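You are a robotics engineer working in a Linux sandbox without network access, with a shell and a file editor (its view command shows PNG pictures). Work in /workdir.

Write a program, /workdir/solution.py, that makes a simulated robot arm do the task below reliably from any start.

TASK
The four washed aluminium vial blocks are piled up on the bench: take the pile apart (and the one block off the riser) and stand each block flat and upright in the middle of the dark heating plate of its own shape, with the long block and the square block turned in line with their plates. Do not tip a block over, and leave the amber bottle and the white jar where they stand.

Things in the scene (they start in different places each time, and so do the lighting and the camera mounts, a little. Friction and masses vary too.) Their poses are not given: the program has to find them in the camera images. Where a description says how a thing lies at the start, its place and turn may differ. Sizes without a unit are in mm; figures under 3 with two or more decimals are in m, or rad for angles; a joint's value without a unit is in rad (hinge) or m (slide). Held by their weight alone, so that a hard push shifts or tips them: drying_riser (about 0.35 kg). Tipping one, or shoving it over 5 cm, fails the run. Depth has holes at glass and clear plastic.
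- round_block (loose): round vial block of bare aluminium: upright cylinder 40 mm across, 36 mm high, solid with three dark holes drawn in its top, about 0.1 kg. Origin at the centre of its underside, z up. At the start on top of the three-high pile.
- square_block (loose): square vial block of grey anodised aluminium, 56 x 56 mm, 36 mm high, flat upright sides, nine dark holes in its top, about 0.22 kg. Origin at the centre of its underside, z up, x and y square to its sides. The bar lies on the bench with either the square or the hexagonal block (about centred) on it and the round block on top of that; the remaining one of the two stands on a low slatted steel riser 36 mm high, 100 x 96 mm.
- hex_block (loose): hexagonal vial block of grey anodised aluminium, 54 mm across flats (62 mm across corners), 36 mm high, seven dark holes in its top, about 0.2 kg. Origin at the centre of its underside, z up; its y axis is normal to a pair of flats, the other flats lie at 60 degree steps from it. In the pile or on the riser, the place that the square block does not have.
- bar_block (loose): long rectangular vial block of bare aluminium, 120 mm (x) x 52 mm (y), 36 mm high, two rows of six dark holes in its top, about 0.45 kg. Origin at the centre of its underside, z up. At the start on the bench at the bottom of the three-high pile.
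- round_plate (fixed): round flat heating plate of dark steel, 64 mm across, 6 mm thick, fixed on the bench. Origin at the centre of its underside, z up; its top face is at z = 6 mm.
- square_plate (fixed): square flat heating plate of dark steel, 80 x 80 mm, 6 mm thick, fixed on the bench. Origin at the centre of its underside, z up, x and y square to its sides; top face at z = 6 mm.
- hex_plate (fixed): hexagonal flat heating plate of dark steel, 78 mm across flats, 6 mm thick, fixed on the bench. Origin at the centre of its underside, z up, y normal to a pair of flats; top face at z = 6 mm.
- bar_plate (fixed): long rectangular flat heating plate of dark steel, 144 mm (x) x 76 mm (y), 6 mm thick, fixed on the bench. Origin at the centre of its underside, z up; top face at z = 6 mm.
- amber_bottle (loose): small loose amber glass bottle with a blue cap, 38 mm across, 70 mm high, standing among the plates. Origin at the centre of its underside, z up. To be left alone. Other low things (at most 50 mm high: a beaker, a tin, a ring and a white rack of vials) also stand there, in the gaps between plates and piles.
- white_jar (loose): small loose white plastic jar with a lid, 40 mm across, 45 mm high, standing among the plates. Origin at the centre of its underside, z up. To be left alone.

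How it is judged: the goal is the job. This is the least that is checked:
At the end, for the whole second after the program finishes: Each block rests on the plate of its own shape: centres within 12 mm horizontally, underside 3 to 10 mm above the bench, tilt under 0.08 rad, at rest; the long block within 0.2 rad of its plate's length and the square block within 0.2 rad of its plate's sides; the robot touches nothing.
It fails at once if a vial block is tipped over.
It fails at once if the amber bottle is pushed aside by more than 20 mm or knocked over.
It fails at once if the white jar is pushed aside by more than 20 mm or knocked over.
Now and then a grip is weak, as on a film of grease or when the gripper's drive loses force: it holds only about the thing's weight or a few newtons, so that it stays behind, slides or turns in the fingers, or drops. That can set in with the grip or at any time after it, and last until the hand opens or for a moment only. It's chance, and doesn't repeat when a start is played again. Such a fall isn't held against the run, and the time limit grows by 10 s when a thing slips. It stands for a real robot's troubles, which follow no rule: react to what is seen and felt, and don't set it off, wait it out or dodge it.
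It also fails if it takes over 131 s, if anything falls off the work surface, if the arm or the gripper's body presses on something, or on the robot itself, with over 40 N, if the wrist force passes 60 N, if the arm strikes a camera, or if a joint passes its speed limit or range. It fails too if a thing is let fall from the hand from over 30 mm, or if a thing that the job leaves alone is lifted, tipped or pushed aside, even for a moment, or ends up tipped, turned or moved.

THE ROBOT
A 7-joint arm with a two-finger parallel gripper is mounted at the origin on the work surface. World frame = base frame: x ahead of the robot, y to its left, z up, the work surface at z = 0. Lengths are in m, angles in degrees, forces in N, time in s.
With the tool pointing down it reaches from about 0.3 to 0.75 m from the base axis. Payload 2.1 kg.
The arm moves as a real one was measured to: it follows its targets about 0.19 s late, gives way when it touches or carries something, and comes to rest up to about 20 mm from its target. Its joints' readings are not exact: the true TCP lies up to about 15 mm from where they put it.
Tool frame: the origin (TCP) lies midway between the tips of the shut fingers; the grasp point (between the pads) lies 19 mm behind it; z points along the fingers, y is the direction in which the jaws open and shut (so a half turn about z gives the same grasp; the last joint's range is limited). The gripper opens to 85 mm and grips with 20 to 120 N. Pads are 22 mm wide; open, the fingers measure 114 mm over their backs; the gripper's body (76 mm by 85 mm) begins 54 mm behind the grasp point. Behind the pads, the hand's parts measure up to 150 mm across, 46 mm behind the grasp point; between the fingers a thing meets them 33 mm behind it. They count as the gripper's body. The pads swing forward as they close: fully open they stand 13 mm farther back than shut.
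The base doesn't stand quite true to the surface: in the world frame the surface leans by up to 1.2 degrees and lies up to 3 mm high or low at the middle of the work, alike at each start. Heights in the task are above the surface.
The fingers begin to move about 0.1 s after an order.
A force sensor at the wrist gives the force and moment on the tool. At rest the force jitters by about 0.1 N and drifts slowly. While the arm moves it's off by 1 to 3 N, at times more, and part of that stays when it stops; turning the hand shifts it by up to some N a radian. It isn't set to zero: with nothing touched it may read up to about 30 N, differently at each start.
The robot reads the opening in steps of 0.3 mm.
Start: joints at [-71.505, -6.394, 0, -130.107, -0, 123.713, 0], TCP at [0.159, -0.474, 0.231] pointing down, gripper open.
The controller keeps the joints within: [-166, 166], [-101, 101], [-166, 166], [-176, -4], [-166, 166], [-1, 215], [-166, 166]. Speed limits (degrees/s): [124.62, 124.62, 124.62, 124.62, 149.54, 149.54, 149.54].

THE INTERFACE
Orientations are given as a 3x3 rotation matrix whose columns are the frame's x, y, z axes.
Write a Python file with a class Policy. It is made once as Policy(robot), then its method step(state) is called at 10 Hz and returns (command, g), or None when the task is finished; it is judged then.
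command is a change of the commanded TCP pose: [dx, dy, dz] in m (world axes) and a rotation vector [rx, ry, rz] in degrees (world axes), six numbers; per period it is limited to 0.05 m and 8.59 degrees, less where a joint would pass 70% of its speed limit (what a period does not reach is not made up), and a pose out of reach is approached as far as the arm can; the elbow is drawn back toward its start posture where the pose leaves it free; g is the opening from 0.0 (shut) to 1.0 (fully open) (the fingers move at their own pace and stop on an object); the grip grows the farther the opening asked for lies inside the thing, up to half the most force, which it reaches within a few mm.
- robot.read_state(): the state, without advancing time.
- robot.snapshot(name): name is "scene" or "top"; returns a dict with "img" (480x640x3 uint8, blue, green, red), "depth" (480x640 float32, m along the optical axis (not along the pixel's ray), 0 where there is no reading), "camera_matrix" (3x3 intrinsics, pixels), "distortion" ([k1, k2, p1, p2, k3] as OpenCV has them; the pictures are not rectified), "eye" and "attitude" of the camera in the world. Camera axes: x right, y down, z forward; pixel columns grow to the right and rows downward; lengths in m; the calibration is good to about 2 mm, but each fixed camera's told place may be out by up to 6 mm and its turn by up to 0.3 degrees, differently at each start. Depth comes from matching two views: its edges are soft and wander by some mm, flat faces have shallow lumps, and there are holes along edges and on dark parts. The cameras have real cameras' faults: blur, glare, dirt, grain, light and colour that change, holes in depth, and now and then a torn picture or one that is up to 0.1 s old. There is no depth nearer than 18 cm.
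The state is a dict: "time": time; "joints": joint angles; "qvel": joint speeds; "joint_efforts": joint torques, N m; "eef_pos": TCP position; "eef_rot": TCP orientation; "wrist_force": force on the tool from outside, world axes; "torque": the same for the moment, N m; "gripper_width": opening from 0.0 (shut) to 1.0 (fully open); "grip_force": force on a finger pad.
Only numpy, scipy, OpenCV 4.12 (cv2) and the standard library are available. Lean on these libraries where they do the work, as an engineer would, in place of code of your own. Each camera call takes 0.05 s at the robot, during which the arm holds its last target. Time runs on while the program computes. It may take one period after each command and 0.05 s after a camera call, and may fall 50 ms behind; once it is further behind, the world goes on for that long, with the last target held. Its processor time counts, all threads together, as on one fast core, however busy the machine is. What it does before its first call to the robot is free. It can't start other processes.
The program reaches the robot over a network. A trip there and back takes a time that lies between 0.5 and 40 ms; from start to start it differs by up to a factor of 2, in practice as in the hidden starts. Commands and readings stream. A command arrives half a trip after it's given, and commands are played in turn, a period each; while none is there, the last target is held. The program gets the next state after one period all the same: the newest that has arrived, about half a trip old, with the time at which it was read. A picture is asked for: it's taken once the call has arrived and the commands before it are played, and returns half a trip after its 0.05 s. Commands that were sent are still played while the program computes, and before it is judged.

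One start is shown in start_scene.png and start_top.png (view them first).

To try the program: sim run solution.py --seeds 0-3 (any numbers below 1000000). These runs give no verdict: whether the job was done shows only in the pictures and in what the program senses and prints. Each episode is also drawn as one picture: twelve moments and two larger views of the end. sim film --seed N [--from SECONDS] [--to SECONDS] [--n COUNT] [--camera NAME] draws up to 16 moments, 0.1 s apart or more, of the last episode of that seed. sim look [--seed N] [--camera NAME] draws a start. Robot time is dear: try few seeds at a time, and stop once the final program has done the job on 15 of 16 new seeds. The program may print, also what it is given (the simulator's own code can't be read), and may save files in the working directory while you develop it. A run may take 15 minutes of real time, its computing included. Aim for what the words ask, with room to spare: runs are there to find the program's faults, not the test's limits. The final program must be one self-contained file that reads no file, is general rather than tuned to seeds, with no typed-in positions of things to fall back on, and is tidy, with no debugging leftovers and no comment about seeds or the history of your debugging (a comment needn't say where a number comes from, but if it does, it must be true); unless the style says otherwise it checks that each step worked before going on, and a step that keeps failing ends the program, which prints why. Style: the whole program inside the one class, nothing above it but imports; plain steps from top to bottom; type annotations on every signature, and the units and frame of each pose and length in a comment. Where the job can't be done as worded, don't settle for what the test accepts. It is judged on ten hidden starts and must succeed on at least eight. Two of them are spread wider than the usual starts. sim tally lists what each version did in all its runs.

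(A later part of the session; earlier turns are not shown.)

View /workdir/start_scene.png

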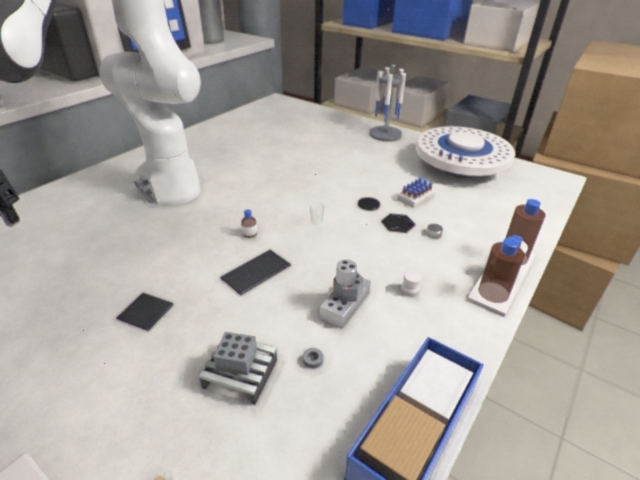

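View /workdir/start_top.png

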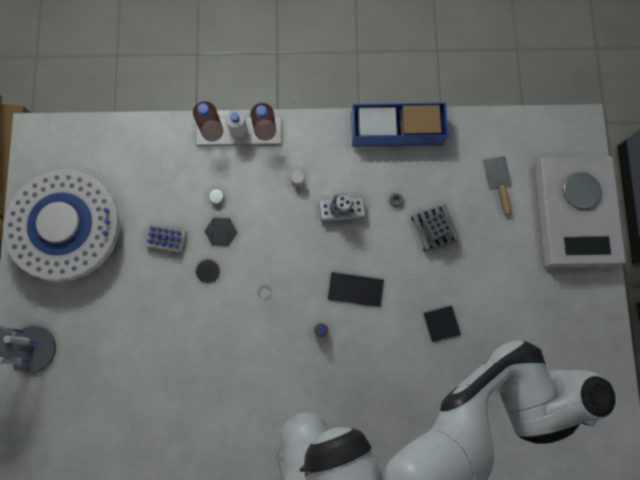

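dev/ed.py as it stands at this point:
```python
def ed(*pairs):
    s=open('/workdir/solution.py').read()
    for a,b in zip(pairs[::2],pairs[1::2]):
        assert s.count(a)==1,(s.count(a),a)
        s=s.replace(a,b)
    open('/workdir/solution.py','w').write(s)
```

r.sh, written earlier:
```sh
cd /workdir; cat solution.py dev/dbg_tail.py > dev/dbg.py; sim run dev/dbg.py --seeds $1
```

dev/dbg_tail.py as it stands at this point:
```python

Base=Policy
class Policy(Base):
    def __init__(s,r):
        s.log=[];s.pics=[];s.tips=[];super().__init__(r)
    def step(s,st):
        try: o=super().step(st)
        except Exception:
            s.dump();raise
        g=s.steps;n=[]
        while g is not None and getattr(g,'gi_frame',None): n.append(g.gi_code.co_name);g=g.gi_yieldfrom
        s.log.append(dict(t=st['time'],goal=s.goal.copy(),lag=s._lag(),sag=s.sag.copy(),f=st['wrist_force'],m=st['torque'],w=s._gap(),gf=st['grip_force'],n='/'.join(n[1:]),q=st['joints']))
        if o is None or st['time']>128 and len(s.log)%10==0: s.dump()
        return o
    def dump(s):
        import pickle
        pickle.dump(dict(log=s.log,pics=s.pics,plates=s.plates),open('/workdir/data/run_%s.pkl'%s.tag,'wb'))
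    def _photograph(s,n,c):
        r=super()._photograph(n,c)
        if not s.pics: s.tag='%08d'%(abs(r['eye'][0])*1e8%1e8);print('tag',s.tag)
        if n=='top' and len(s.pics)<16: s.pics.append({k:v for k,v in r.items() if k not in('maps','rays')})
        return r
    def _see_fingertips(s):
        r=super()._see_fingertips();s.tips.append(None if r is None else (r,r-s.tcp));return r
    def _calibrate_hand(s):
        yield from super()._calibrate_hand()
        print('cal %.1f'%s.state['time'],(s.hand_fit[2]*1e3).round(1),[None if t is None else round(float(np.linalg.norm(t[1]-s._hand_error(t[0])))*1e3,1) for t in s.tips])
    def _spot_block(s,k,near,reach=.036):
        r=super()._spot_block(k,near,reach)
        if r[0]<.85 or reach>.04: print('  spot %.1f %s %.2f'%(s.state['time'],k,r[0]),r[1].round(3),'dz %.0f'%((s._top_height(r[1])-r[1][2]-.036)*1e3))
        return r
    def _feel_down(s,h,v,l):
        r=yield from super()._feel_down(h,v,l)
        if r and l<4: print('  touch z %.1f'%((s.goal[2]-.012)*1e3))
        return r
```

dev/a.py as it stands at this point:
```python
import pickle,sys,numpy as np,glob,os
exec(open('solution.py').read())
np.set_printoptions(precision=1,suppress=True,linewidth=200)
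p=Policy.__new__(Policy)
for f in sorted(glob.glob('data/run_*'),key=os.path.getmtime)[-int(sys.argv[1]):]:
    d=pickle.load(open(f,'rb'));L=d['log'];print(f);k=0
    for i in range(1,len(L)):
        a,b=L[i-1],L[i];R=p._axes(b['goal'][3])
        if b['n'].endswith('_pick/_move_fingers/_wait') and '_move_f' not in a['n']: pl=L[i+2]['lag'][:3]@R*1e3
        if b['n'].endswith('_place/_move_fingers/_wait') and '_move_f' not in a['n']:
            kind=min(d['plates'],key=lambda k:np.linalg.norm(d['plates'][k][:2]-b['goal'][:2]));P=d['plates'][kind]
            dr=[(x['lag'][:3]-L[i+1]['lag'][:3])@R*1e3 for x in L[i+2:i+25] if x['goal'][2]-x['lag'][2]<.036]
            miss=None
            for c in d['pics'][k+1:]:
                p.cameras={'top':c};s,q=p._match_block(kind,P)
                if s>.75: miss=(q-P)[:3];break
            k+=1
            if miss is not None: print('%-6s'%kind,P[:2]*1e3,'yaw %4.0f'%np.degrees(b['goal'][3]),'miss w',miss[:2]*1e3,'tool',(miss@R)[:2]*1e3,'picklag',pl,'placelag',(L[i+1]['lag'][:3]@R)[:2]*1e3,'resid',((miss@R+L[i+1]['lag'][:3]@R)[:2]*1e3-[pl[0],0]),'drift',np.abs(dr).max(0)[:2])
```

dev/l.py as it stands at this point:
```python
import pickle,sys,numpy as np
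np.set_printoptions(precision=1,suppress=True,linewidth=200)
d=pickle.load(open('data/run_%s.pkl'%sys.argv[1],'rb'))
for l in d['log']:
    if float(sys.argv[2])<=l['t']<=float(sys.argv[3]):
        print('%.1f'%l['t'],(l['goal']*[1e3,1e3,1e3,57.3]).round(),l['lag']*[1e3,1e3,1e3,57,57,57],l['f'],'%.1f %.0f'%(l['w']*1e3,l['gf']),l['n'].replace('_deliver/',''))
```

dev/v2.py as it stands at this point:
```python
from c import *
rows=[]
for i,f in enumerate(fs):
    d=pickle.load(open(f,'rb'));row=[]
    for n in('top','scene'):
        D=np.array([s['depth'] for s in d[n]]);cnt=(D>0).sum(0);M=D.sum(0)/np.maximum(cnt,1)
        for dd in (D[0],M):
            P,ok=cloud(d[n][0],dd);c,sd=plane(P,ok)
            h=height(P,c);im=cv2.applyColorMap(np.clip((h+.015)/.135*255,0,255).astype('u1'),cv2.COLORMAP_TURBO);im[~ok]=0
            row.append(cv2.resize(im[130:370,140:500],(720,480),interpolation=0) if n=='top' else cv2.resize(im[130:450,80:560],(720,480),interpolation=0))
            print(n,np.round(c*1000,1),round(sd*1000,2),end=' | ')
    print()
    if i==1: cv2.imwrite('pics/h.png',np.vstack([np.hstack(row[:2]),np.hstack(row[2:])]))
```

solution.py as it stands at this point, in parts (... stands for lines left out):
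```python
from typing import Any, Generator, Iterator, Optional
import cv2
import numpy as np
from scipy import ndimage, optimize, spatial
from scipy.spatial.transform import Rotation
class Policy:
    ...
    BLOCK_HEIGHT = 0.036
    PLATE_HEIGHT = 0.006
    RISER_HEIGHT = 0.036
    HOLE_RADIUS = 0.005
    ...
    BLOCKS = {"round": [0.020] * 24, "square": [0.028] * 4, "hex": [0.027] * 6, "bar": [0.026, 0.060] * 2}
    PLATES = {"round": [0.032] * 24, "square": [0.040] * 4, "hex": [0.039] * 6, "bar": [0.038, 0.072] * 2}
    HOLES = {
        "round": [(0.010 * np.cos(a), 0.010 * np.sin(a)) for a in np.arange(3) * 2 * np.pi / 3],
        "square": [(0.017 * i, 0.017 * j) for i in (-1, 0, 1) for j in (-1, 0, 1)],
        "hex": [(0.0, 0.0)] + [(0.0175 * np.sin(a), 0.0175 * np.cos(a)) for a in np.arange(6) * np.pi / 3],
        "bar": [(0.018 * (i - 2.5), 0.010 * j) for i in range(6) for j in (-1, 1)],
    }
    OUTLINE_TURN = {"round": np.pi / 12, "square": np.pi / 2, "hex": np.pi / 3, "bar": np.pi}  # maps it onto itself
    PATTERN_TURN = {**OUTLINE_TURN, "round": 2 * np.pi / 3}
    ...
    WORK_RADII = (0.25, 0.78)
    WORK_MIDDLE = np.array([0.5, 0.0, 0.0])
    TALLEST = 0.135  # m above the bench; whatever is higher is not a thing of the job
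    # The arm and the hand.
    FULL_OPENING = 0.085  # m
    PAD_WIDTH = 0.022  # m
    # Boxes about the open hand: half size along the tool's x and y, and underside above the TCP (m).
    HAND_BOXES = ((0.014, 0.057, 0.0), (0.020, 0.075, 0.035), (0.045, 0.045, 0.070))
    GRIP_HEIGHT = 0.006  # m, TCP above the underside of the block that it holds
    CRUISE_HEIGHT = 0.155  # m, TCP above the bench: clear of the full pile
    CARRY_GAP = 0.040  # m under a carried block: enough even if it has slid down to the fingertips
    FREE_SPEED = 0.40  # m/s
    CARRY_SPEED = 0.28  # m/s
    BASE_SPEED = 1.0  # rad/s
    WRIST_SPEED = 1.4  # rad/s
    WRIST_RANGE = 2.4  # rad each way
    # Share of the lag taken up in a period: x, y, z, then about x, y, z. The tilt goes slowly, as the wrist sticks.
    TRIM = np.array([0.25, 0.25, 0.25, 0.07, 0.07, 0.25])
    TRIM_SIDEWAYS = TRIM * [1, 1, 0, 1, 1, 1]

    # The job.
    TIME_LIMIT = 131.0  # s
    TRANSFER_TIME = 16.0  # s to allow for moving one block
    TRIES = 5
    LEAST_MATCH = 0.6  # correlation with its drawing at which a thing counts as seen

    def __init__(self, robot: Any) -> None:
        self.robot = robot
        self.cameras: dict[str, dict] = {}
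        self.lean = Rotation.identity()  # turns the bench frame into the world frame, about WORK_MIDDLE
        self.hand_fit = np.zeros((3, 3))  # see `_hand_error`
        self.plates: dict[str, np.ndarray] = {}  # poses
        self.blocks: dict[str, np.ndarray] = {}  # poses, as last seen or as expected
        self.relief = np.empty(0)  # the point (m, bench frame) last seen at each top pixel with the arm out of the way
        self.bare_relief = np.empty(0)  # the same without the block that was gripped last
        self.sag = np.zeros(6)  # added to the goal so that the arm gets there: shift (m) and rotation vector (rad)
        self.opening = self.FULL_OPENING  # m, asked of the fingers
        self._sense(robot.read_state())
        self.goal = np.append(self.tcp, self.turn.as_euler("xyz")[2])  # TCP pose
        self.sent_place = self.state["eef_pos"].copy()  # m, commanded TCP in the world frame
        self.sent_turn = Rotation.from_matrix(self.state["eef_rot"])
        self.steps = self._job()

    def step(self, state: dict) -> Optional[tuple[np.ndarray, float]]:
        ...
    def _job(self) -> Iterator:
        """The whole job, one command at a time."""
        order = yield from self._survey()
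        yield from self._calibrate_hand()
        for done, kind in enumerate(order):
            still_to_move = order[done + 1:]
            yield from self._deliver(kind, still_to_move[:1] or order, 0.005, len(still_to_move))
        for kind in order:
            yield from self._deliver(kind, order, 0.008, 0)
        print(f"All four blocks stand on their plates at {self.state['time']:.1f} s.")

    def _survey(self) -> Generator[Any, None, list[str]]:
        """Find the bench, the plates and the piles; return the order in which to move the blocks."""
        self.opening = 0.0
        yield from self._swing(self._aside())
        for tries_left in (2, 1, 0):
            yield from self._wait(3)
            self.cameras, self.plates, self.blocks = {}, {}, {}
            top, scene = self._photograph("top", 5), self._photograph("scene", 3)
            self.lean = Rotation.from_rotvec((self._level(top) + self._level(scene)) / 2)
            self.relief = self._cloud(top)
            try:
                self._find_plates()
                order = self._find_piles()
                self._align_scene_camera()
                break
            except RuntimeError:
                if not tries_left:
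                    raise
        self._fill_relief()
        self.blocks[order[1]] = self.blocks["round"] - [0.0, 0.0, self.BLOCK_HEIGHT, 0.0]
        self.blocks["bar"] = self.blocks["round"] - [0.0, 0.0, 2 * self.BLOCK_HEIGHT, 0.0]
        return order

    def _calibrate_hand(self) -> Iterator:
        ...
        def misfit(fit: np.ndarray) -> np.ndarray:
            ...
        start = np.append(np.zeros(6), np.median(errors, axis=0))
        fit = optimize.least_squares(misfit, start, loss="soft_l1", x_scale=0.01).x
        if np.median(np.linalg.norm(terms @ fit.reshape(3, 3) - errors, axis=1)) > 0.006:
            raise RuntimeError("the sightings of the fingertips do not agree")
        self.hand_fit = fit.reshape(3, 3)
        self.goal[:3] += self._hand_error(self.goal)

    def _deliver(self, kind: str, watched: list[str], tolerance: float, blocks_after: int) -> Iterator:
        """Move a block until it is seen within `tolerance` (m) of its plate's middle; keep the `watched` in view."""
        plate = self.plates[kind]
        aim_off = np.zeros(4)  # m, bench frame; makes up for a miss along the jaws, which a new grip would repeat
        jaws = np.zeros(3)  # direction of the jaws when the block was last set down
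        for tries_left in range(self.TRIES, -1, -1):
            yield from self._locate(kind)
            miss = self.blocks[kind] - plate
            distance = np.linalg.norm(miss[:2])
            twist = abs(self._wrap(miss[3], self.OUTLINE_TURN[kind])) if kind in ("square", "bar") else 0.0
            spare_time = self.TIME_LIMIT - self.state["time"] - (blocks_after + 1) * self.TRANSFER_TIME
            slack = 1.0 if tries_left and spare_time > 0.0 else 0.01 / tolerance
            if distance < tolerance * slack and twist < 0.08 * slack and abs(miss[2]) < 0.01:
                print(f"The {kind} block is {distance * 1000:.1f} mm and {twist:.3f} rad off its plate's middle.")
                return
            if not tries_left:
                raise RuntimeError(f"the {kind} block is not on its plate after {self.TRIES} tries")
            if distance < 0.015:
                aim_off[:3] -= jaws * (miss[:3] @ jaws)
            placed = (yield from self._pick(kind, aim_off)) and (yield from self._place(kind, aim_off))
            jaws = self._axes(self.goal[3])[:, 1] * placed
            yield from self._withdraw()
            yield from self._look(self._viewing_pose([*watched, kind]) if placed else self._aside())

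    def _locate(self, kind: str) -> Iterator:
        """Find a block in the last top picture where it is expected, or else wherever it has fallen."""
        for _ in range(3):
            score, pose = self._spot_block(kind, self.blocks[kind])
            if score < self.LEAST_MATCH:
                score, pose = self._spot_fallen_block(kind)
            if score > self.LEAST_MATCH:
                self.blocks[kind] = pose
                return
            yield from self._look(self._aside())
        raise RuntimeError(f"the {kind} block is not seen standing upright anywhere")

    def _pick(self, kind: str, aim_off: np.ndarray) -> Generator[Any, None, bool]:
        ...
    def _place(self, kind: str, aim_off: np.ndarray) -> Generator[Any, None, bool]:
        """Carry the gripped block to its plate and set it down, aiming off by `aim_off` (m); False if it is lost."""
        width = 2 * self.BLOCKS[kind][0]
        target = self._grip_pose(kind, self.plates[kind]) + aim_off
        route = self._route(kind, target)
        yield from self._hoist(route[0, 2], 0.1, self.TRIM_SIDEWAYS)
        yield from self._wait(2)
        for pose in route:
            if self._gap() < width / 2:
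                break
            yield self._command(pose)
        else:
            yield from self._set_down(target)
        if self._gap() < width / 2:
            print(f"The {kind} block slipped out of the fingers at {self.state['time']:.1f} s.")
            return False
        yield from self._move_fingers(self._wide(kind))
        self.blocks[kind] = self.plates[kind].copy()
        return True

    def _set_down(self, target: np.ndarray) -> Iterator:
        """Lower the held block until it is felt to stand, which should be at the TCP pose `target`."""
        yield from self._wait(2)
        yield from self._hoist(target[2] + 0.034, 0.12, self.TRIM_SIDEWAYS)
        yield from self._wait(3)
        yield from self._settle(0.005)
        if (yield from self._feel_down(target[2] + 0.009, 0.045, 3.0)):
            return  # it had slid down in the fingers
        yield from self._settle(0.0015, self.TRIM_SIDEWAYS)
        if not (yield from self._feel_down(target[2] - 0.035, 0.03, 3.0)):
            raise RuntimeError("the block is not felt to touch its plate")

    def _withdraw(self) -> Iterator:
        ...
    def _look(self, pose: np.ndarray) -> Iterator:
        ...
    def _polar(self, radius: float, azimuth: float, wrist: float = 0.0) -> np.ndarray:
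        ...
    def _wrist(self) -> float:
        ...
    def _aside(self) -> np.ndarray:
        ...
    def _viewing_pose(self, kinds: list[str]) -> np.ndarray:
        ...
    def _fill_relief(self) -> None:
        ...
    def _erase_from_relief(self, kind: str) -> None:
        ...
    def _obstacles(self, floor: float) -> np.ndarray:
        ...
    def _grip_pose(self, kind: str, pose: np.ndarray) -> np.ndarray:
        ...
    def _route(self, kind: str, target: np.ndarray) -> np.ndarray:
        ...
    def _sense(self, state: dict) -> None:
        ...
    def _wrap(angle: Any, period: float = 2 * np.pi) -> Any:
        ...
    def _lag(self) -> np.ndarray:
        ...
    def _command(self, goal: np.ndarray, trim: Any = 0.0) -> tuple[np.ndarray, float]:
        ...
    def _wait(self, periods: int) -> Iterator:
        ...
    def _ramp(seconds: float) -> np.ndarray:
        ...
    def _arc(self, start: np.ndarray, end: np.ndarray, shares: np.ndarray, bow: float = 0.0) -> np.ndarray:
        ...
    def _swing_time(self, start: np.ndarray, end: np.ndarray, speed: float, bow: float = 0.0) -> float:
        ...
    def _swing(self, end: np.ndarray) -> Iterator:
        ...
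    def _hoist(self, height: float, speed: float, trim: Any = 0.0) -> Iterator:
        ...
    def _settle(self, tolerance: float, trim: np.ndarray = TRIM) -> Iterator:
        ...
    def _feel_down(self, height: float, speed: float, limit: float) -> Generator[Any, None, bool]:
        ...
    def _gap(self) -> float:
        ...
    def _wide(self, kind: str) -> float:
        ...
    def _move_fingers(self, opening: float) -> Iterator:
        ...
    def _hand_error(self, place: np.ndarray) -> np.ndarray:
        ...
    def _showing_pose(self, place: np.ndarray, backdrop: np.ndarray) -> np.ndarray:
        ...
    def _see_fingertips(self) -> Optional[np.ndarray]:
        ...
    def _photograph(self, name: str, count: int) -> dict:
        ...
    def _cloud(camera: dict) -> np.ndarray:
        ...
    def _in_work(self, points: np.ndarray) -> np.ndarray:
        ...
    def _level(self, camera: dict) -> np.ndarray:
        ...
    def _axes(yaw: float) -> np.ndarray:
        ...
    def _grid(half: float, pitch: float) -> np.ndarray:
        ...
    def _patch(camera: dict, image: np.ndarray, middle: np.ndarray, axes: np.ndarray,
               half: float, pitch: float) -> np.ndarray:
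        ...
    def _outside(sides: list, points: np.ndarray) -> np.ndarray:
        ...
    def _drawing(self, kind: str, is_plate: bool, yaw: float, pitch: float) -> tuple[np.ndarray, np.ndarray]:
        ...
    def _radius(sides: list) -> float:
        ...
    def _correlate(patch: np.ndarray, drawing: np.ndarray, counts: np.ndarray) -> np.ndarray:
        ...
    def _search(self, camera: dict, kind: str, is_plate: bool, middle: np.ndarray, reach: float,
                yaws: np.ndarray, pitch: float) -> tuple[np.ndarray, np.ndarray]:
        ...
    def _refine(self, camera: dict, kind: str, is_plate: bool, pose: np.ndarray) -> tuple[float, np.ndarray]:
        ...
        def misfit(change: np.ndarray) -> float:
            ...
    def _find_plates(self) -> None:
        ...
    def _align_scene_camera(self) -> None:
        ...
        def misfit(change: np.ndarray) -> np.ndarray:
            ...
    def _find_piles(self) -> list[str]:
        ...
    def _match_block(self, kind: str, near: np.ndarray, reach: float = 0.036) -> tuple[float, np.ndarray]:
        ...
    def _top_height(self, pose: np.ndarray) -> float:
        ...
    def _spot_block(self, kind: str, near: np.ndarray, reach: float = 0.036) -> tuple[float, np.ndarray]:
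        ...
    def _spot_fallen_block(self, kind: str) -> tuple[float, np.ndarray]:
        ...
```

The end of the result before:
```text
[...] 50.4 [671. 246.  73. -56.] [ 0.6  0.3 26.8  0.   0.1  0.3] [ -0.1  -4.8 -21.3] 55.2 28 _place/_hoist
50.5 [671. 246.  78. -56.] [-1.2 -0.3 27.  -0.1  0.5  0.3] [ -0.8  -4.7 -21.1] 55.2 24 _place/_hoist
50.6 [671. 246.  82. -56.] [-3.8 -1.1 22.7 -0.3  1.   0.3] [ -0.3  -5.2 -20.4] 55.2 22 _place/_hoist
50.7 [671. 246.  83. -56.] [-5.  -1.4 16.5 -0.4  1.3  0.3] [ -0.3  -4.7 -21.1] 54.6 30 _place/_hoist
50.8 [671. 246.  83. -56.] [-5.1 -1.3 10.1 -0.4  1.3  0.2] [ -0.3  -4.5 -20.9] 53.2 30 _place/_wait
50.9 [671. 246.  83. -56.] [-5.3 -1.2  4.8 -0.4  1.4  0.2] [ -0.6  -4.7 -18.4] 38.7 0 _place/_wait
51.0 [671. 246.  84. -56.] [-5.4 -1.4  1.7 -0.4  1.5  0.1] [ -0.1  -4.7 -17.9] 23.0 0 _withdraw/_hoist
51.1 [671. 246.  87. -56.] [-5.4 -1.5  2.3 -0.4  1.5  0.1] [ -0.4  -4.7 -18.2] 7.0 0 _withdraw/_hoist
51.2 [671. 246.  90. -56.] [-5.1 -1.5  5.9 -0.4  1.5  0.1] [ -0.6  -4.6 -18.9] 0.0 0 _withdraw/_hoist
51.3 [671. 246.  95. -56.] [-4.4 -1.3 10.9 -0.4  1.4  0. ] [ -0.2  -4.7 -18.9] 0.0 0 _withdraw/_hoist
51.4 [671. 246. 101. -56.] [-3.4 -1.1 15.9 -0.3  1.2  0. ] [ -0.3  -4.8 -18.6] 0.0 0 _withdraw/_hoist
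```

```bash
cd /workdir/dev; python3 - <<'E'
from ed import ed
s=open('../solution.py').read()
ed(s[s.index("        for done, kind in enumerate(order):"):s.index("    def _survey(")],
'''        for done, kind in enumerate(order, 1):
            yield from self._deliver(kind, order[done:done + 1] or order, self.ROUGH)
        for kind in order:
            yield from self._deliver(kind, order, self.FINE)
        for kind in order:
            distance, twist = self._miss(kind)
            print(f"The {kind} block stands on its plate, {distance * 1000:.1f} mm and {twist:.3f} rad off.")

''',
s[s.index("    def _deliver("):s.index("    def _locate(")],
'''    def _deliver(self, kind: str, watched: list[str], tolerance: tuple[float, float]) -> Iterator:
        """Move a block until it is seen on its plate within `tolerance` (m, rad); keep the `watched` ones in view."""
        aim_off = np.zeros(4)  # m, bench frame; makes up for a miss along the jaws, which a new grip would repeat
        for tries_left in range(self.TRIES, -1, -1):
            yield from self._locate(kind)
            if not tries_left or self.state["time"] > self.LAST_FINE_START:
                tolerance = self.ROUGH
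            shift = (self.blocks[kind] - self.plates[kind])[:3]
            if np.less(self._miss(kind), tolerance).all() and abs(shift[2]) < 0.01:
                return
            if not tries_left:
                raise RuntimeError(f"the {kind} block is not on its plate after {self.TRIES} tries")
            jaws = self.jaws.pop(kind, np.zeros(3))
            if np.linalg.norm(shift) < 0.015:
                aim_off[:3] -= jaws * (shift @ jaws)
            placed = (yield from self._pick(kind, aim_off)) and (yield from self._place(kind, aim_off))
            yield from self._withdraw()
            yield from self._look(self._viewing_pose([*watched, kind]) if placed else self._aside())

    def _miss(self, kind: str) -> tuple[float, float]:
        """How far (m) a block is from its plate's middle and, where that matters, how far out of line (rad)."""
        miss = self.blocks[kind] - self.plates[kind]
        twist = abs(self._wrap(miss[3], self.OUTLINE_TURN[kind])) if kind in ("square", "bar") else 0.0
        return float(np.linalg.norm(miss[:2])), twist

''',
'''        self.blocks[kind] = self.plates[kind].copy()
''','''        self.blocks[kind] = self.plates[kind].copy()
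        self.jaws[kind] = self._axes(target[3])[:, 1]
''',
'''        self.relief = np.empty(0)''','''        self.jaws: dict[str, np.ndarray] = {}  # direction (bench frame) of the jaws that set each block down
        self.relief = np.empty(0)''',
'''    TIME_LIMIT = 131.0  # s
    TRANSFER_TIME = 16.0  # s to allow for moving one block
''','''    ROUGH = (0.010, 0.15)  # m, rad: a block this near to its place is left until all are on their plates
    FINE = (0.006, 0.06)  # m, rad: then one farther off than this is set down again
    LAST_FINE_START = 102.0  # s; leaves time for that and for a slip
''',
"CARRY_GAP = 0.040  # m under a carried block: enough even if it has slid down to the fingertips","CARRY_GAP = 0.050  # m under a carried block: enough even if the arm sags and the block slides in the fingers",
"0.035, 0.03, 3.0","0.035, 0.025, 2.0")
t=open('dbg_tail.py').read()
t+='''
    def _grip_pose(s,k,pose):
        g=super()._grip_pose(k,pose)
        x,y,z=((s._obstacles(max(pose[2],.006)+.008)-g[:3])@s._axes(g[3])).T
        s.rooms=getattr(s,'rooms',[])+[round(1e3*min(np.max([abs(x)-a,abs(y)-b,c-z],axis=0).min() for a,b,c in s.HAND_BOXES))]
        return g
    def _job(s):
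        yield from super()._job()
        print('rooms',s.rooms,'touch',s.touch)
        print('dips',[(round(l['t'],1),round(l['gf'])) for l in s.log if '_place' in l['n'] and '_move_f' not in l['n'] and l['gf']<50][:30])
'''
t=t.replace("print('  touch z %.1f'%((s.goal[2]-.012)*1e3))","s.touch=getattr(s,'touch',[])+[round((s.goal[2]-.012)*1e3)]")
open('dbg_tail.py','w').write(t)
E
cat > m.py <<'E'
import pickle,sys,numpy as np,glob,os,cv2
r=[]
for f in sorted(glob.glob('data/run_*'),key=os.path.getmtime)[-int(sys.argv[1]):]:
    P=pickle.load(open(f,'rb'))['pics'];a,b=[p['grey'][120:380,110:530] for p in(P[0],P[-1])]
    a,b=[x/np.median(x)*150 for x in(a,b)];im=np.dstack([a,a,b]).clip(0,255).astype('u1');im=cv2.resize(im,None,fx=1.7,fy=1.7,interpolation=cv2.INTER_CUBIC)
    cv2.putText(im,f[-12:-4],(5,15),0,.5,(0,255,255));r.append(im)
if len(r)%2:r.append(r[0]*0)
cv2.imwrite('pics/m.png',np.vstack([np.hstack(r[i:i+2]) for i in range(0,len(r),2)]))
E
sh r.sh 8-13 | grep -v drawn; cd ..; python3 dev/m.py 6
```

View /workdir/pics/m.png

```text
seed 8: ran (85.75 s, 0.69 s of it while the program computed)
  peaks (forces smoothed over 0.04 s; joint_speed as a share of its limit): {'wrist_N': 9.51, 'joint_speed': 0.43}
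  printed:
    tag 21335151
    cal 13.0 [-8.8 -2.  -4.7] [1.2, 1.0, 5.1, 0.4, 0.8, 0.4]
    The round block stands on its plate, 2.7 mm and 0.000 rad off.
    The square block stands on its plate, 3.8 mm and 0.002 rad off.
    The hex block stands on its plate, 1.7 mm and 0.000 rad off.
    The bar block stands on its plate, 5.0 mm and 0.007 rad off.
    rooms [21, 34, 29, 59, 130, -7, -11, 13] touch [1, -2, 1, 0]
    dips [(19.4, 48), (19.5, 35), (19.6, 35), (19.7, 35), (19.8, 35), (19.9, 35), (20.0, 35), (20.1, 35), (20.2, 35), (20.3, 35), (20.4, 35), (20.5, 35), (20.6, 35), (20.7, 35), (20.8, 35), (20.9, 35), (21.0, 35), (21.1, 35), (21.2, 35), (21.3, 35), (21.4, 35), (21.5, 35), (21.6, 35), (21.7, 35), (21.8, 35), (21.9, 35), (22.0, 35), (22.1, 35), (22.2, 35), (22.3, 35)]
seed 9: ran (83.82 s, 0.71 s of it while the program computed)
  peaks (forces smoothed over 0.04 s; joint_speed as a share of its limit): {'wrist_N': 11.14, 'joint_speed': 0.49}
  printed:
    tag 19333328
    cal 12.4 [ 0.2  5.2 -4.3] [1.3, 0.8, 2.7, 2.4, 1.7, 0.9]
    The round block stands on its plate, 2.8 mm and 0.000 rad off.
    The square block stands on its plate, 3.8 mm and 0.003 rad off.
    The hex block stands on its plate, 3.8 mm and 0.000 rad off.
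    The bar block stands on its plate, 4.3 mm and 0.015 rad off.
    rooms [20, -2, 62, 30, 56, 32, 3, -2] touch [2, 1, 0, 1]
    dips []
seed 10: ran (85.33 s, 0.71 s of it while the program computed)
  peaks (forces smoothed over 0.04 s; joint_speed as a share of its limit): {'wrist_N': 11.44, 'joint_speed': 0.53}
  printed:
    tag 21987067
    cal 13.1 [-7.9  6.3 -3.8] [2.4, 2.4, 1.4, 2.0, 0.9, 1.4]
    The round block stands on its plate, 4.5 mm and 0.000 rad off.
    The hex block stands on its plate, 5.6 mm and 0.000 rad off.
    The square block stands on its plate, 4.2 mm and 0.002 rad off.
    The bar block stands on its plate, 3.9 mm and 0.006 rad off.
    rooms [165, 38, 34, 15, 104, 29, 33, -3] touch [1, 4, 1, -2]
    dips []
seed 11: ran (86.66 s, 0.71 s of it while the program computed)
  peaks (forces smoothed over 0.04 s; joint_speed as a share of its limit): {'wrist_N': 9.31, 'joint_speed': 0.47}
  printed:
    tag 18996182
    cal 13.0 [-14.5   2.7  -3.4] [1.4, 2.3, 2.5, 3.1, 1.8, 0.2]
    The round block stands on its plate, 4.3 mm and 0.000 rad off.
    The square block stands on its plate, 0.4 mm and 0.000 rad off.
    The hex block stands on its plate, 1.8 mm and 0.000 rad off.
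    The bar block stands on its plate, 4.3 mm and 0.002 rad off.
    rooms [150, 28, 28, 13, 20, 32, 13, 21] touch [-2, 0, 0, -2]
    dips []
seed 12: ran (85.58 s, 0.71 s of it while the program computed)
  peaks (forces smoothed over 0.04 s; joint_speed as a share of its limit): {'wrist_N': 11.48, 'joint_speed': 0.52}
  printed:
    tag 20137756
    cal 12.7 [-7.9  7.6 -3.7] [0.8, 1.8, 1.5, 0.6, 1.0, 1.7]
    The round block stands on its plate, 2.0 mm and 0.000 rad off.
    The square block stands on its plate, 2.9 mm and 0.016 rad off.
    The hex block stands on its plate, 2.7 mm and 0.000 rad off.
    The bar block stands on its plate, 5.3 mm and 0.005 rad off.
    rooms [277, 60, 35, 46, 61, 32, 15, 33] touch [1, 0, 2, -1]
    dips []
seed 13: ran (112.95 s, 0.75 s of it while the program computed)
  peaks (forces smoothed over 0.04 s; joint_speed as a share of its limit): {'wrist_N': 10.6, 'joint_speed': 0.54}
  printed:
    tag 21803262
    cal 12.8 [ 3.9  9.2 -3.3] [0.7, 0.3, 1.2, 0.4, 1.3, 1.0]
    The round block stands on its plate, 0.2 mm and 0.000 rad off.
    The hex block stands on its plate, 1.6 mm and 0.000 rad off.
    The square block stands on its plate, 1.8 mm and 0.005 rad off.
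    The bar block stands on its plate, 5.6 mm and 0.001 rad off.
    rooms [218, 24, 27, 32, 69, 22, 117, 67, 16, 24, 35, 32] touch [2, 3, 2, 3, -1, 0]
    dips [(47.9, 41), (48.0, 40), (48.0, 40), (48.1, 40), (48.2, 40), (48.4, 40), (48.5, 40), (48.5, 40), (48.6, 40), (48.8, 40), (48.9, 40), (49.0, 40), (49.0, 40), (49.1, 40), (49.2, 40), (49.4, 40), (49.5, 40), (49.5, 40), (49.6, 40), (49.8, 40), (49.9, 40), (50.0, 40), (50.0, 40), (50.1, 40), (50.2, 40), (50.4, 40), (50.5, 40), (50.5, 40), (50.6, 40), (50.8, 40)]
6 run
```

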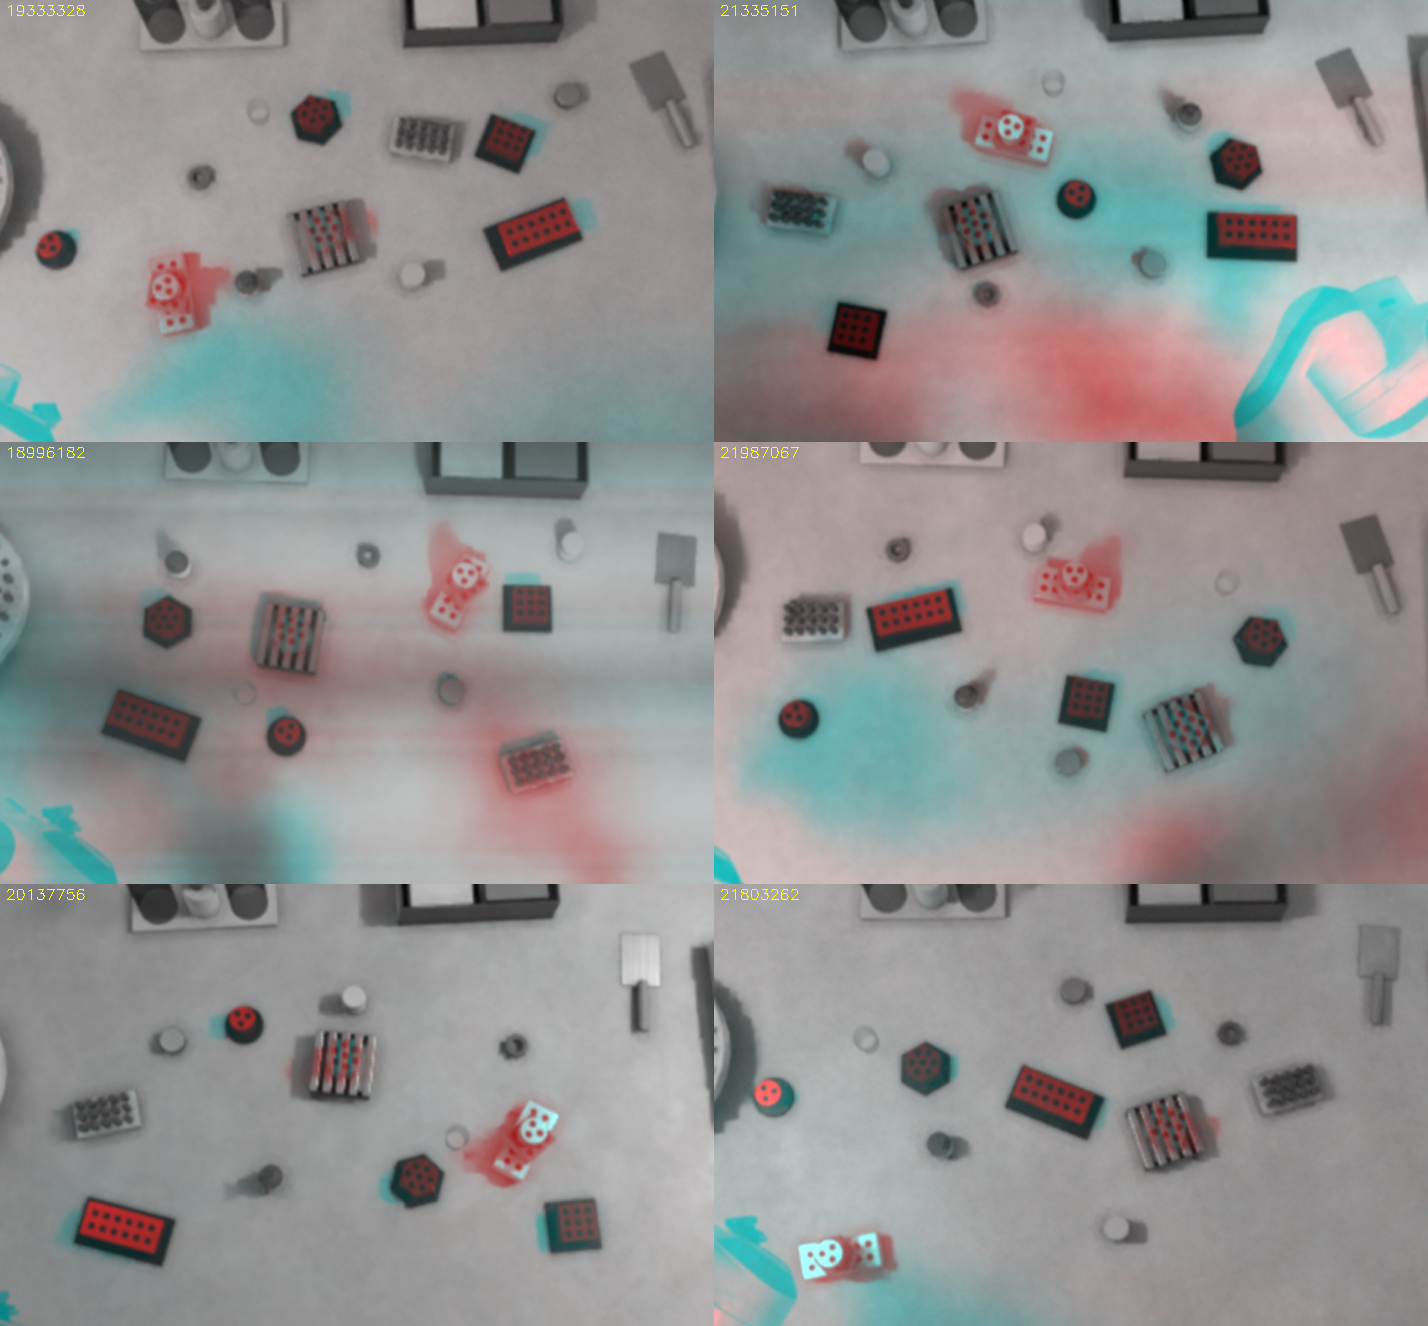

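```bash
cd /workdir; python3 dev/a.py 6 | cut -c1-175; cat > dev/h.py <<'E'
import pickle,numpy as np,cv2,sys
exec(open('solution.py').read())
o=[]
for tag in sys.argv[1:]:
  P=pickle.load(open('data/run_%s.pkl'%tag,'rb'))['pics'];row=[]
  for S in P[2:4]:
    r,c=np.indices((480,640));S['rays']=np.dstack([c,r,np.ones_like(r)])@np.linalg.inv(S['matrix']).T
    h=Policy._cloud(S)[...,2];im=cv2.applyColorMap(np.nan_to_num((h+.015)/.06*255).clip(0,255).astype('u1'),cv2.COLORMAP_TURBO);im[np.isnan(h)]=0
    row.append(cv2.resize(im[120:380,110:530],None,fx=1.7,fy=1.7,interpolation=0))
  o.append(np.hstack(row))
cv2.imwrite('pics/h.png',np.vstack(o))
E
python3 dev/h.py 21335151 19333328
```

View /workdir/pics/h.png

```text
data/run_19333328.pkl
round  [515.1 456.2] yaw  -45 miss w [1.9 2. ] tool [-0.   2.8] picklag [ 0.   0.6 -1.2] placelag [-0.2 -1.7] resid [-0.2  1.1] drift [1.4 9.6]
square [ 663.  -278.8] yaw -115 miss w [ 2.7 -2.9] tool [1.5 3.7] picklag [ 0.6 -0.7  1. ] placelag [0.1 0.4] resid [1.  4.1] drift [0.3 7.6]
hex    [716.6  30.4] yaw -106 miss w [3.7 0.7] tool [-1.7  3.3] picklag [-1.2 -1.4  0.7] placelag [ 0.2 -0. ] resid [-0.3  3.3] drift [3.  9.8]
bar    [ 509.2 -312.6] yaw  -71 miss w [ 2.9 -3.4] tool [4.1 1.6] picklag [-1.8 -0.7  0.3] placelag [-2.  -1.6] resid [3.9 0.1] drift [8.  6.3]
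data/run_21335151.pkl
round  [564.8 -56.7] yaw    5 miss w [ 1.5 -2.2] tool [ 1.3 -2.3] picklag [ 0.7  0.3 -1.3] placelag [-1.8  0.4] resid [-1.2 -1.9] drift [8.4 1.6]
square [373.6 300.5] yaw  -14 miss w [ 2.2 -3. ] tool [ 2.9 -2.4] picklag [-1.2 -0.5  0.5] placelag [-1.7 -2. ] resid [ 2.4 -4.4] drift [4.4 5.6]
hex    [ 607.1 -319.9] yaw  -52 miss w [ 1.7 -0.5] tool [1.5 1. ] picklag [-0.4 -0.8  0.6] placelag [-1.6 -0.7] resid [0.3 0.3] drift [8.7 4.1]
bar    [ 486.9 -334. ] yaw   84 miss w [ 4.2 -2.7] tool [-2.3 -4.4] picklag [-0.6  1.5  1. ] placelag [1.4 2.3] resid [-0.2 -2.2] drift [4.3 8.8]
data/run_18996182.pkl
round  [403.4  93.3] yaw  -98 miss w [ 2.5 -3.6] tool [3.2 3. ] picklag [-0.2  0.9 -1.3] placelag [ 0.7 -2.9] resid [4.1 0.1] drift [1.3 5.5]
square [ 629.1 -290.7] yaw  -89 miss w [ 0.6 -0. ] tool [0.  0.6] picklag [-1.2 -0.7  1.8] placelag [-0.5 -0.7] resid [ 0.7 -0.1] drift [ 4.6 10. ]
hex    [581.9 297.4] yaw    3 miss w [-0.7 -1.7] tool [-0.8 -1.7] picklag [-0.6 -0.4  0.1] placelag [-0.2 -0.2] resid [-0.3 -1.9] drift [7.5 3.2]
bar    [412.  310.7] yaw   73 miss w [ 4.1 -1.5] tool [-0.2 -4.3] picklag [ 0.4 -0.6 -0.9] placelag [-1.9  1.5] resid [-2.5 -2.8] drift [7.4 5.5]
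data/run_21987067.pkl
round  [407.9 393.9] yaw  -54 miss w [ 4.2 -1.9] tool [4.  2.3] picklag [-0.2  0.6 -0.9] placelag [ 0.3 -2.7] resid [ 4.6 -0.4] drift [0.9 7.9]
hex    [ 555.  -343.6] yaw -157 miss w [ 5.7 -0.4] tool [-5.1  2.6] picklag [-0.5  0.1 -0.5] placelag [ 2.5 -3.4] resid [-2.1 -0.8] drift [3.9 5.5]
square [446.2 -63.4] yaw   -9 miss w [ 4.  -1.8] tool [ 4.3 -1.1] picklag [-0.1 -1.5 -0.1] placelag [-3.6  0.1] resid [ 0.7 -1. ] drift [5.5 0.8]
bar    [575.7 219.5] yaw  106 miss w [ 3.8 -0.8] tool [-1.8 -3.5] picklag [-0.1  1.6  1.8] placelag [-0.5  3.4] resid [-2.2 -0.1] drift [0.7 8.2]
data/run_20137756.pkl
round  [670.9 145.7] yaw  -90 miss w [ 1.9 -0.7] tool [0.7 1.9] picklag [ 0.9  0.2 -0.7] placelag [ 0.6 -2.2] resid [ 0.3 -0.4] drift [1.9 9.5]
square [ 317.3 -356.5] yaw -178 miss w [ 2.5 -1.3] tool [-2.4  1.4] picklag [-0.1 -0.8  1. ] placelag [ 1.7 -1.4] resid [-0.7  0. ] drift [4.5 5.3]
hex    [ 400.6 -118. ] yaw  -18 miss w [ 2.  -1.9] tool [ 2.5 -1.3] picklag [-0.4 -0.2 -1.9] placelag [-2.9 -0.1] resid [-0.  -1.4] drift [5.7 0.4]
bar    [346.7 343.5] yaw   72 miss w [ 3.8 -3.7] tool [-2.3 -4.7] picklag [-1. -0. -1.] placelag [-2.7  1.3] resid [-4.1 -3.4] drift [8.6 4.5]
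data/run_21803262.pkl
round  [552.5 460.1] yaw  -93 miss w [5.  8.5] tool [-8.8  4.5] picklag [-0.4 -1.   0.5] placelag [ 2.7 -2. ] resid [-5.6  2.5] drift [3.5 4.8]
hex    [597.2 215. ] yaw   60 miss w [-2.  -6.4] tool [-6.6 -1.4] picklag [-0.1 -0.3 -0.6] placelag [ 0.5 -0.1] resid [-6.  -1.5] drift [8.2 7.1]
square [ 675.9 -128.4] yaw  -72 miss w [1.6 0.8] tool [-0.3  1.8] picklag [-1.  -0.1 -0.1] placelag [-1.4 -2.1] resid [-0.7 -0.4] drift [4.6 8.6]
bar    [539.    5.8] yaw -113 miss w [5.  2.7] tool [-4.4  3.5] picklag [ 0.6 -1.6 -0.5] placelag [ 0.8 -2.5] resid [-4.2  1. ] drift [4. 9.]
round  [552.5 460.1] yaw  -93 miss w [-0.2 -0.1] tool [ 0.1 -0.2] picklag [ 1.6 -1.6  1.1] placelag [ 1.9 -2. ] resid [ 0.4 -2.1] drift [5.8 6.8]
hex    [597.2 215. ] yaw   60 miss w [1.6 0.1] tool [ 0.9 -1.4] picklag [-0.9  0.4  0.5] placelag [-1.5  1.4] resid [0.4 0.1] drift [7.6 6.1]
```

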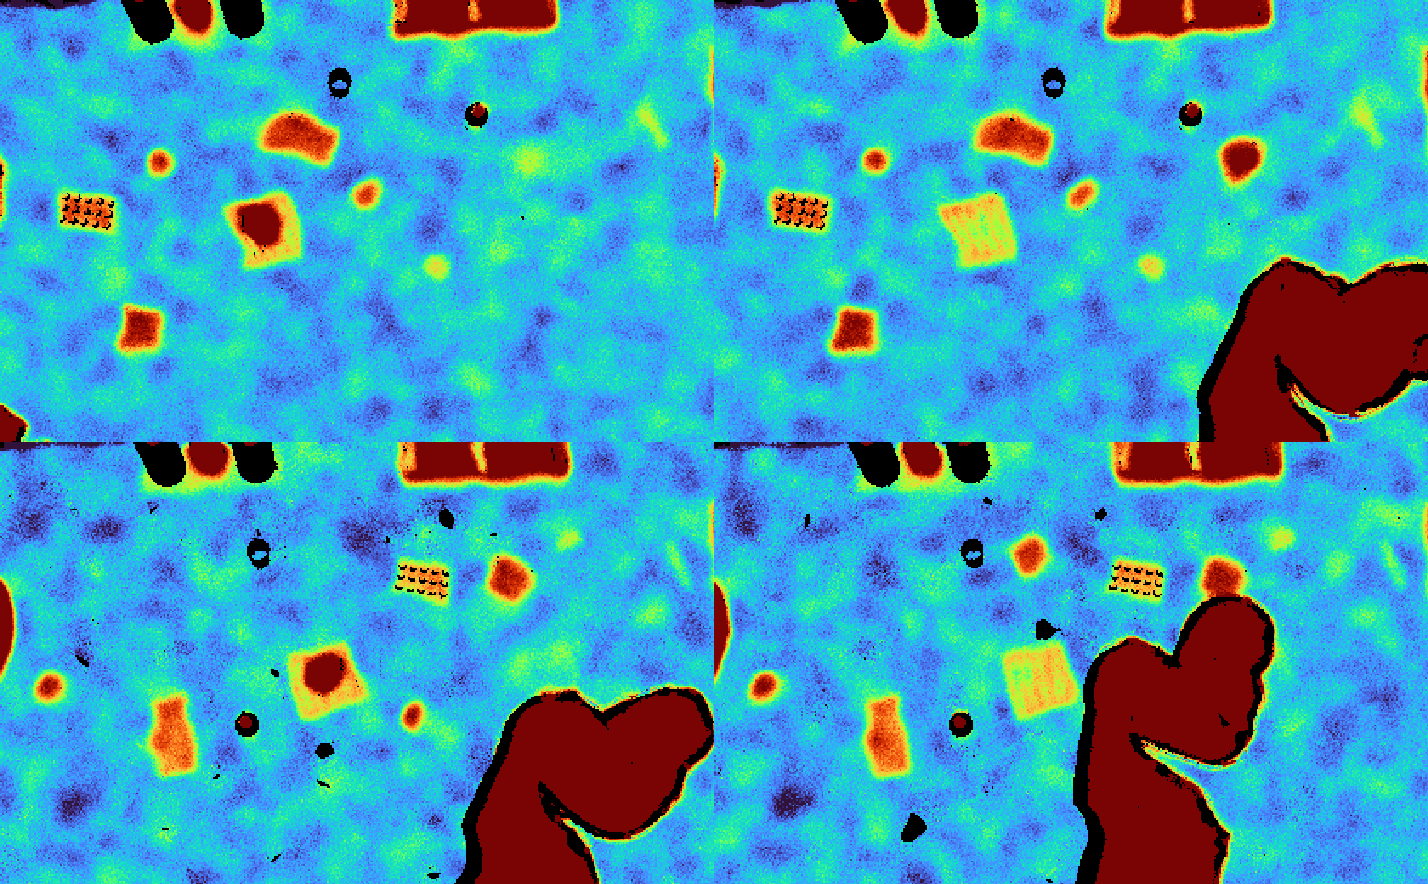

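```bash
cd /workdir; python3 dev/a.py 14 > data/a.txt; python3 - <<'E'
import re,numpy as np
np.set_printoptions(precision=2,suppress=True)
A=[];b=[];lag=[]
for l in open('data/a.txt'):
    if 'yaw' not in l: continue
    v=list(map(float,re.findall(r'-?\d+\.?\d*',l)));p=np.array(v[:2])/1e3;yaw=np.radians(v[2]);y=np.array([-np.sin(yaw),np.cos(yaw)]);x=np.array([np.cos(yaw),np.sin(yaw)])
    d=np.array([.965,-.64])-p;r=np.linalg.norm(d);d/=r;rad=p/np.linalg.norm(p)
    A.append([d@y,d@y*(r-.75),rad@y,np.array([-d[1],d[0]])@y]);b.append(v[13]);lag.append((x*v[10]+y*v[11])@rad)
A=np.array(A);b=np.array(b);print(len(b),b.std(),np.mean(lag),np.std(lag))
for c in([0],[0,1],[0,1,2],[0,1,2,3]):
    k=np.linalg.lstsq(A[:,c],b,rcond=None)[0];r=b-A[:,c]@k;print(k,r.std(),np.sqrt(np.diag(np.linalg.inv(A[:,c].T@A[:,c])))*r.std())
E
python3 dev/l.py 21987067 38 42.5 | cut -c1-150
```

```text
62 1.9254633076253225 -2.074242324805074 1.4734177511626998
[1.5] 1.5919471394213098 [0.29]
[1.42 4.09] 1.5680364826896063 [0.29 1.21]
[ 1.87  3.02 -0.6 ] 1.5505136868597016 [0.39 1.36 0.36]
[ 2.31  1.69 -1.58  0.92] 1.5112104594955749 [0.46 1.53 0.67 0.53]
38.1 [591. -85.  97. -94.] [-36.9 -40.    2.9  -0.    0.5 -10. ] [ 4.3 22.7 10.3] 52.9 66 _job/_place
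38.2 [ 576. -102.   97.  -99.] [-44.1 -47.7   3.3   0.    0.1 -12.7] [ 5.  21.9 11.1] 52.9 66 _job/_place
38.3 [ 563. -119.   97. -104.] [-46.  -50.8   3.5   0.1  -0.6 -14.6] [ 4.4 22.  10.9] 52.9 66 _job/_place
38.4 [ 551. -136.   97. -109.] [-43.5 -50.5   3.7   0.3  -1.  -15.7] [ 4.7 22.1 11.6] 52.9 66 _job/_place
38.5 [ 543. -153.   87. -114.] [-37.2 -48.6  -6.1   0.5  -1.3 -16.1] [ 4.3 21.9 11.1] 52.9 66 _job/_place
38.6 [ 537. -171.   77. -119.] [-28.1 -47.5 -16.4   0.6  -1.5 -16.3] [ 4.4 22.4 11.4] 52.9 66 _job/_place
38.7 [ 534. -189.   67. -124.] [-17.9 -48.7 -25.8   0.6  -1.5 -16.3] [ 4.6 22.6 10.2] 52.9 66 _job/_place
38.8 [ 533. -209.   65. -129.] [ -7.4 -52.2 -23.8   0.4  -1.3 -16.3] [ 3.4 22.4 11.9] 52.9 66 _job/_place
38.9 [ 535. -230.   65. -134.] [  3.8 -57.7 -16.6   0.3  -1.2 -16.4] [ 3.6 22.4 11.8] 52.9 66 _job/_place
39.0 [ 538. -253.   72. -139.] [ 14.6 -64.3  -2.8   0.1  -1.2 -16.4] [ 3.7 23.7 11. ] 52.9 66 _job/_place
39.1 [ 543. -277.   72. -144.] [ 24.6 -71.5   2.   -0.   -1.2 -16.4] [ 3.9 22.8 11.2] 52.9 66 _job/_place
39.2 [ 547. -299.   72. -148.] [ 30.2 -73.3   2.8   0.1  -1.  -15.5] [ 3.3 22.5  9.9] 52.9 66 _job/_place
39.3 [ 550. -316.   72. -152.] [ 29.3 -68.2  -0.6   0.5  -0.2 -13.8] [ 3.  22.6 10.5] 52.9 66 _job/_place
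39.4 [ 553. -330.   72. -154.] [ 27.1 -58.4  -4.4   0.8   0.3 -11.5] [ 4.2 22.8 10.9] 52.9 66 _job/_place
39.5 [ 554. -339.   72. -156.] [ 24.8 -45.7  -6.3   0.8   0.4  -9. ] [ 4.5 21.9 11.8] 52.9 66 _job/_place
39.6 [ 555. -344.   72. -157.] [ 22.1 -31.6  -6.2   0.8   0.4  -6.4] [ 3.8 21.4 11.3] 52.9 66 _job/_place
39.7 [ 555. -344.   72. -157.] [ 19.3 -16.9  -4.7   0.8   0.3  -3.8] [ 3.8 21.3 10. ] 52.9 66 _job/_place/_set_down/_wait
39.8 [ 555. -344.   72. -157.] [17.2 -6.3 -2.8  0.9  0.2 -2. ] [ 5.  21.8 10.2] 52.9 66 _job/_place/_set_down/_wait
39.9 [ 555. -344.   69. -157.] [15.6 -0.  -4.1  1.   0.1 -1. ] [ 4.1 21.1 10.7] 52.9 66 _job/_place/_set_down/_hoist
40.0 [ 555. -344.   63. -157.] [13.9  1.5 -8.8  1.   0.1 -0.6] [ 4.3 21.8 10.7] 52.9 66 _job/_place/_set_down/_hoist
40.1 [ 555. -344.   55. -157.] [ 11.8   0.3 -16.8   0.8   0.2  -0.3] [ 4.  22.  11.2] 52.9 66 _job/_place/_set_down/_hoist
40.2 [ 555. -344.   49. -157.] [  8.7  -1.6 -21.4   0.6   0.3  -0.1] [ 4.2 22.1 12.1] 52.9 66 _job/_place/_set_down/_hoist
40.3 [ 555. -344.   46. -157.] [  5.8  -3.4 -20.7   0.4   0.3   0.1] [ 4.8 21.8 12. ] 52.9 66 _job/_place/_set_down/_hoist
40.4 [ 555. -344.   46. -157.] [  3.9  -4.9 -14.3   0.1   0.1   0.2] [ 4.4 21.9 11.4] 52.9 66 _job/_place/_set_down/_wait
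40.5 [ 555. -344.   46. -157.] [ 2.4 -5.5 -7.4 -0.2 -0.1  0.3] [ 4.4 22.2 11. ] 52.9 66 _job/_place/_set_down/_wait
40.6 [ 555. -344.   46. -157.] [ 1.1 -5.2 -2.1 -0.4 -0.3  0.3] [ 4.6 22.3 10.8] 52.9 66 _job/_place/_set_down/_wait
40.7 [ 555. -344.   42. -157.] [ 0.  -4.4 -4.2 -0.6 -0.3  0.4] [ 4.4 22.  11.2] 52.9 66 _job/_place/_set_down/_feel_down/_feel_down
40.8 [ 555. -344.   37. -157.] [-0.8 -3.8 -8.4 -0.6 -0.2  0.4] [ 4.2 22.1 11.1] 52.9 66 _job/_place/_set_down/_feel_down/_feel_down
40.9 [ 555. -344.   33. -157.] [ -1.2  -3.3 -13.3  -0.6  -0.1   0.4] [ 4.3 22.3 11.1] 52.9 66 _job/_place/_set_down/_feel_down/_feel_down
41.0 [ 555. -344.   28. -157.] [ -0.6  -3.2 -16.5  -0.6  -0.2   0.4] [ 4.2 21.9 11.5] 52.9 66 _job/_place/_set_down/_feel_down/_feel_down
41.1 [ 555. -344.   24. -157.] [  0.8  -3.1 -17.9  -0.8  -0.4   0.3] [ 4.3 22.  11.2] 52.9 66 _job/_place/_set_down/_feel_down/_feel_down
41.2 [ 555. -344.   21. -157.] [  2.4  -3.  -16.   -0.9  -0.7   0.2] [ 4.4 22.1 11. ] 52.9 66 _job/_place/_set_down/_feel_down/_feel_down
41.3 [ 555. -344.   21. -157.] [  3.2  -2.4 -11.2  -1.   -0.8   0.2] [ 4.5 22.1 11.4] 52.9 66 _job/_place/_set_down/_feel_down/_feel_down
41.4 [ 555. -344.   21. -157.] [ 3.2 -1.6 -6.6 -0.9 -0.9  0.1] [ 3.8 21.8 10.4] 52.9 66 _job/_place/_set_down/_feel_down/_feel_down
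41.5 [ 555. -344.   21. -157.] [ 2.8 -0.9 -3.1 -0.9 -0.9 -0. ] [ 4.4 22.  10.5] 52.9 66 _job/_place/_set_down/_feel_down/_feel_down
41.6 [ 555. -344.   21. -157.] [ 2.  -0.1 -1.7 -0.8 -0.8 -0.1] [ 4.6 21.9 10.7] 52.9 66 _job/_place/_set_down/_settle
41.7 [ 555. -344.   18. -157.] [ 0.9  0.4 -4.2 -0.8 -0.8 -0.1] [ 4.3 21.7 10.6] 52.9 66 _job/_place/_set_down/_feel_down/_feel_down
41.8 [ 555. -344.   16. -157.] [-0.1  0.7 -7.3 -0.7 -0.7 -0.1] [ 4.2 22.1 11. ] 52.9 66 _job/_place/_set_down/_feel_down/_feel_down
41.9 [ 555. -344.   14. -157.] [ -1.    0.8 -10.1  -0.6  -0.6  -0.1] [ 4.2 22.1 11. ] 52.9 66 _job/_place/_set_down/_feel_down/_feel_down
42.0 [ 555. -344.   11. -157.] [ -1.5   0.9 -11.7  -0.5  -0.5  -0.1] [ 4.5 22.  11.1] 52.9 66 _job/_place/_set_down/_feel_down/_feel_down
42.1 [ 555. -344.    9. -157.] [ -1.8   0.9 -12.1  -0.5  -0.5  -0. ] [ 4.2 22.3 11.3] 52.9 66 _job/_place/_set_down/_feel_down/_feel_down
42.2 [ 555. -344.    6. -157.] [ -1.9   1.  -11.7  -0.4  -0.5  -0. ] [ 4.4 22.3 10.8] 52.9 66 _job/_place/_set_down/_feel_down/_feel_down
42.3 [ 555. -344.    4. -157.] [ -2.5   1.4 -12.8  -0.3  -0.3  -0. ] [ 5.6 21.7 12. ] 52.9 66 _job/_place/_set_down/_feel_down/_feel_down
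42.4 [ 555. -344.   16. -157.] [-2.9  1.7 -0.  -0.3 -0.2 -0. ] [ 3.6 22.5 14.7] 52.9 67 _job/_place/_set_down/_feel_down/_feel_down/_wait
42.5 [ 555. -344.   16. -157.] [-3.4  2.   0.1 -0.2 -0.1 -0. ] [ 3.4 22.6 15.5] 52.9 67 _job/_place/_move_fingers/_wait
```

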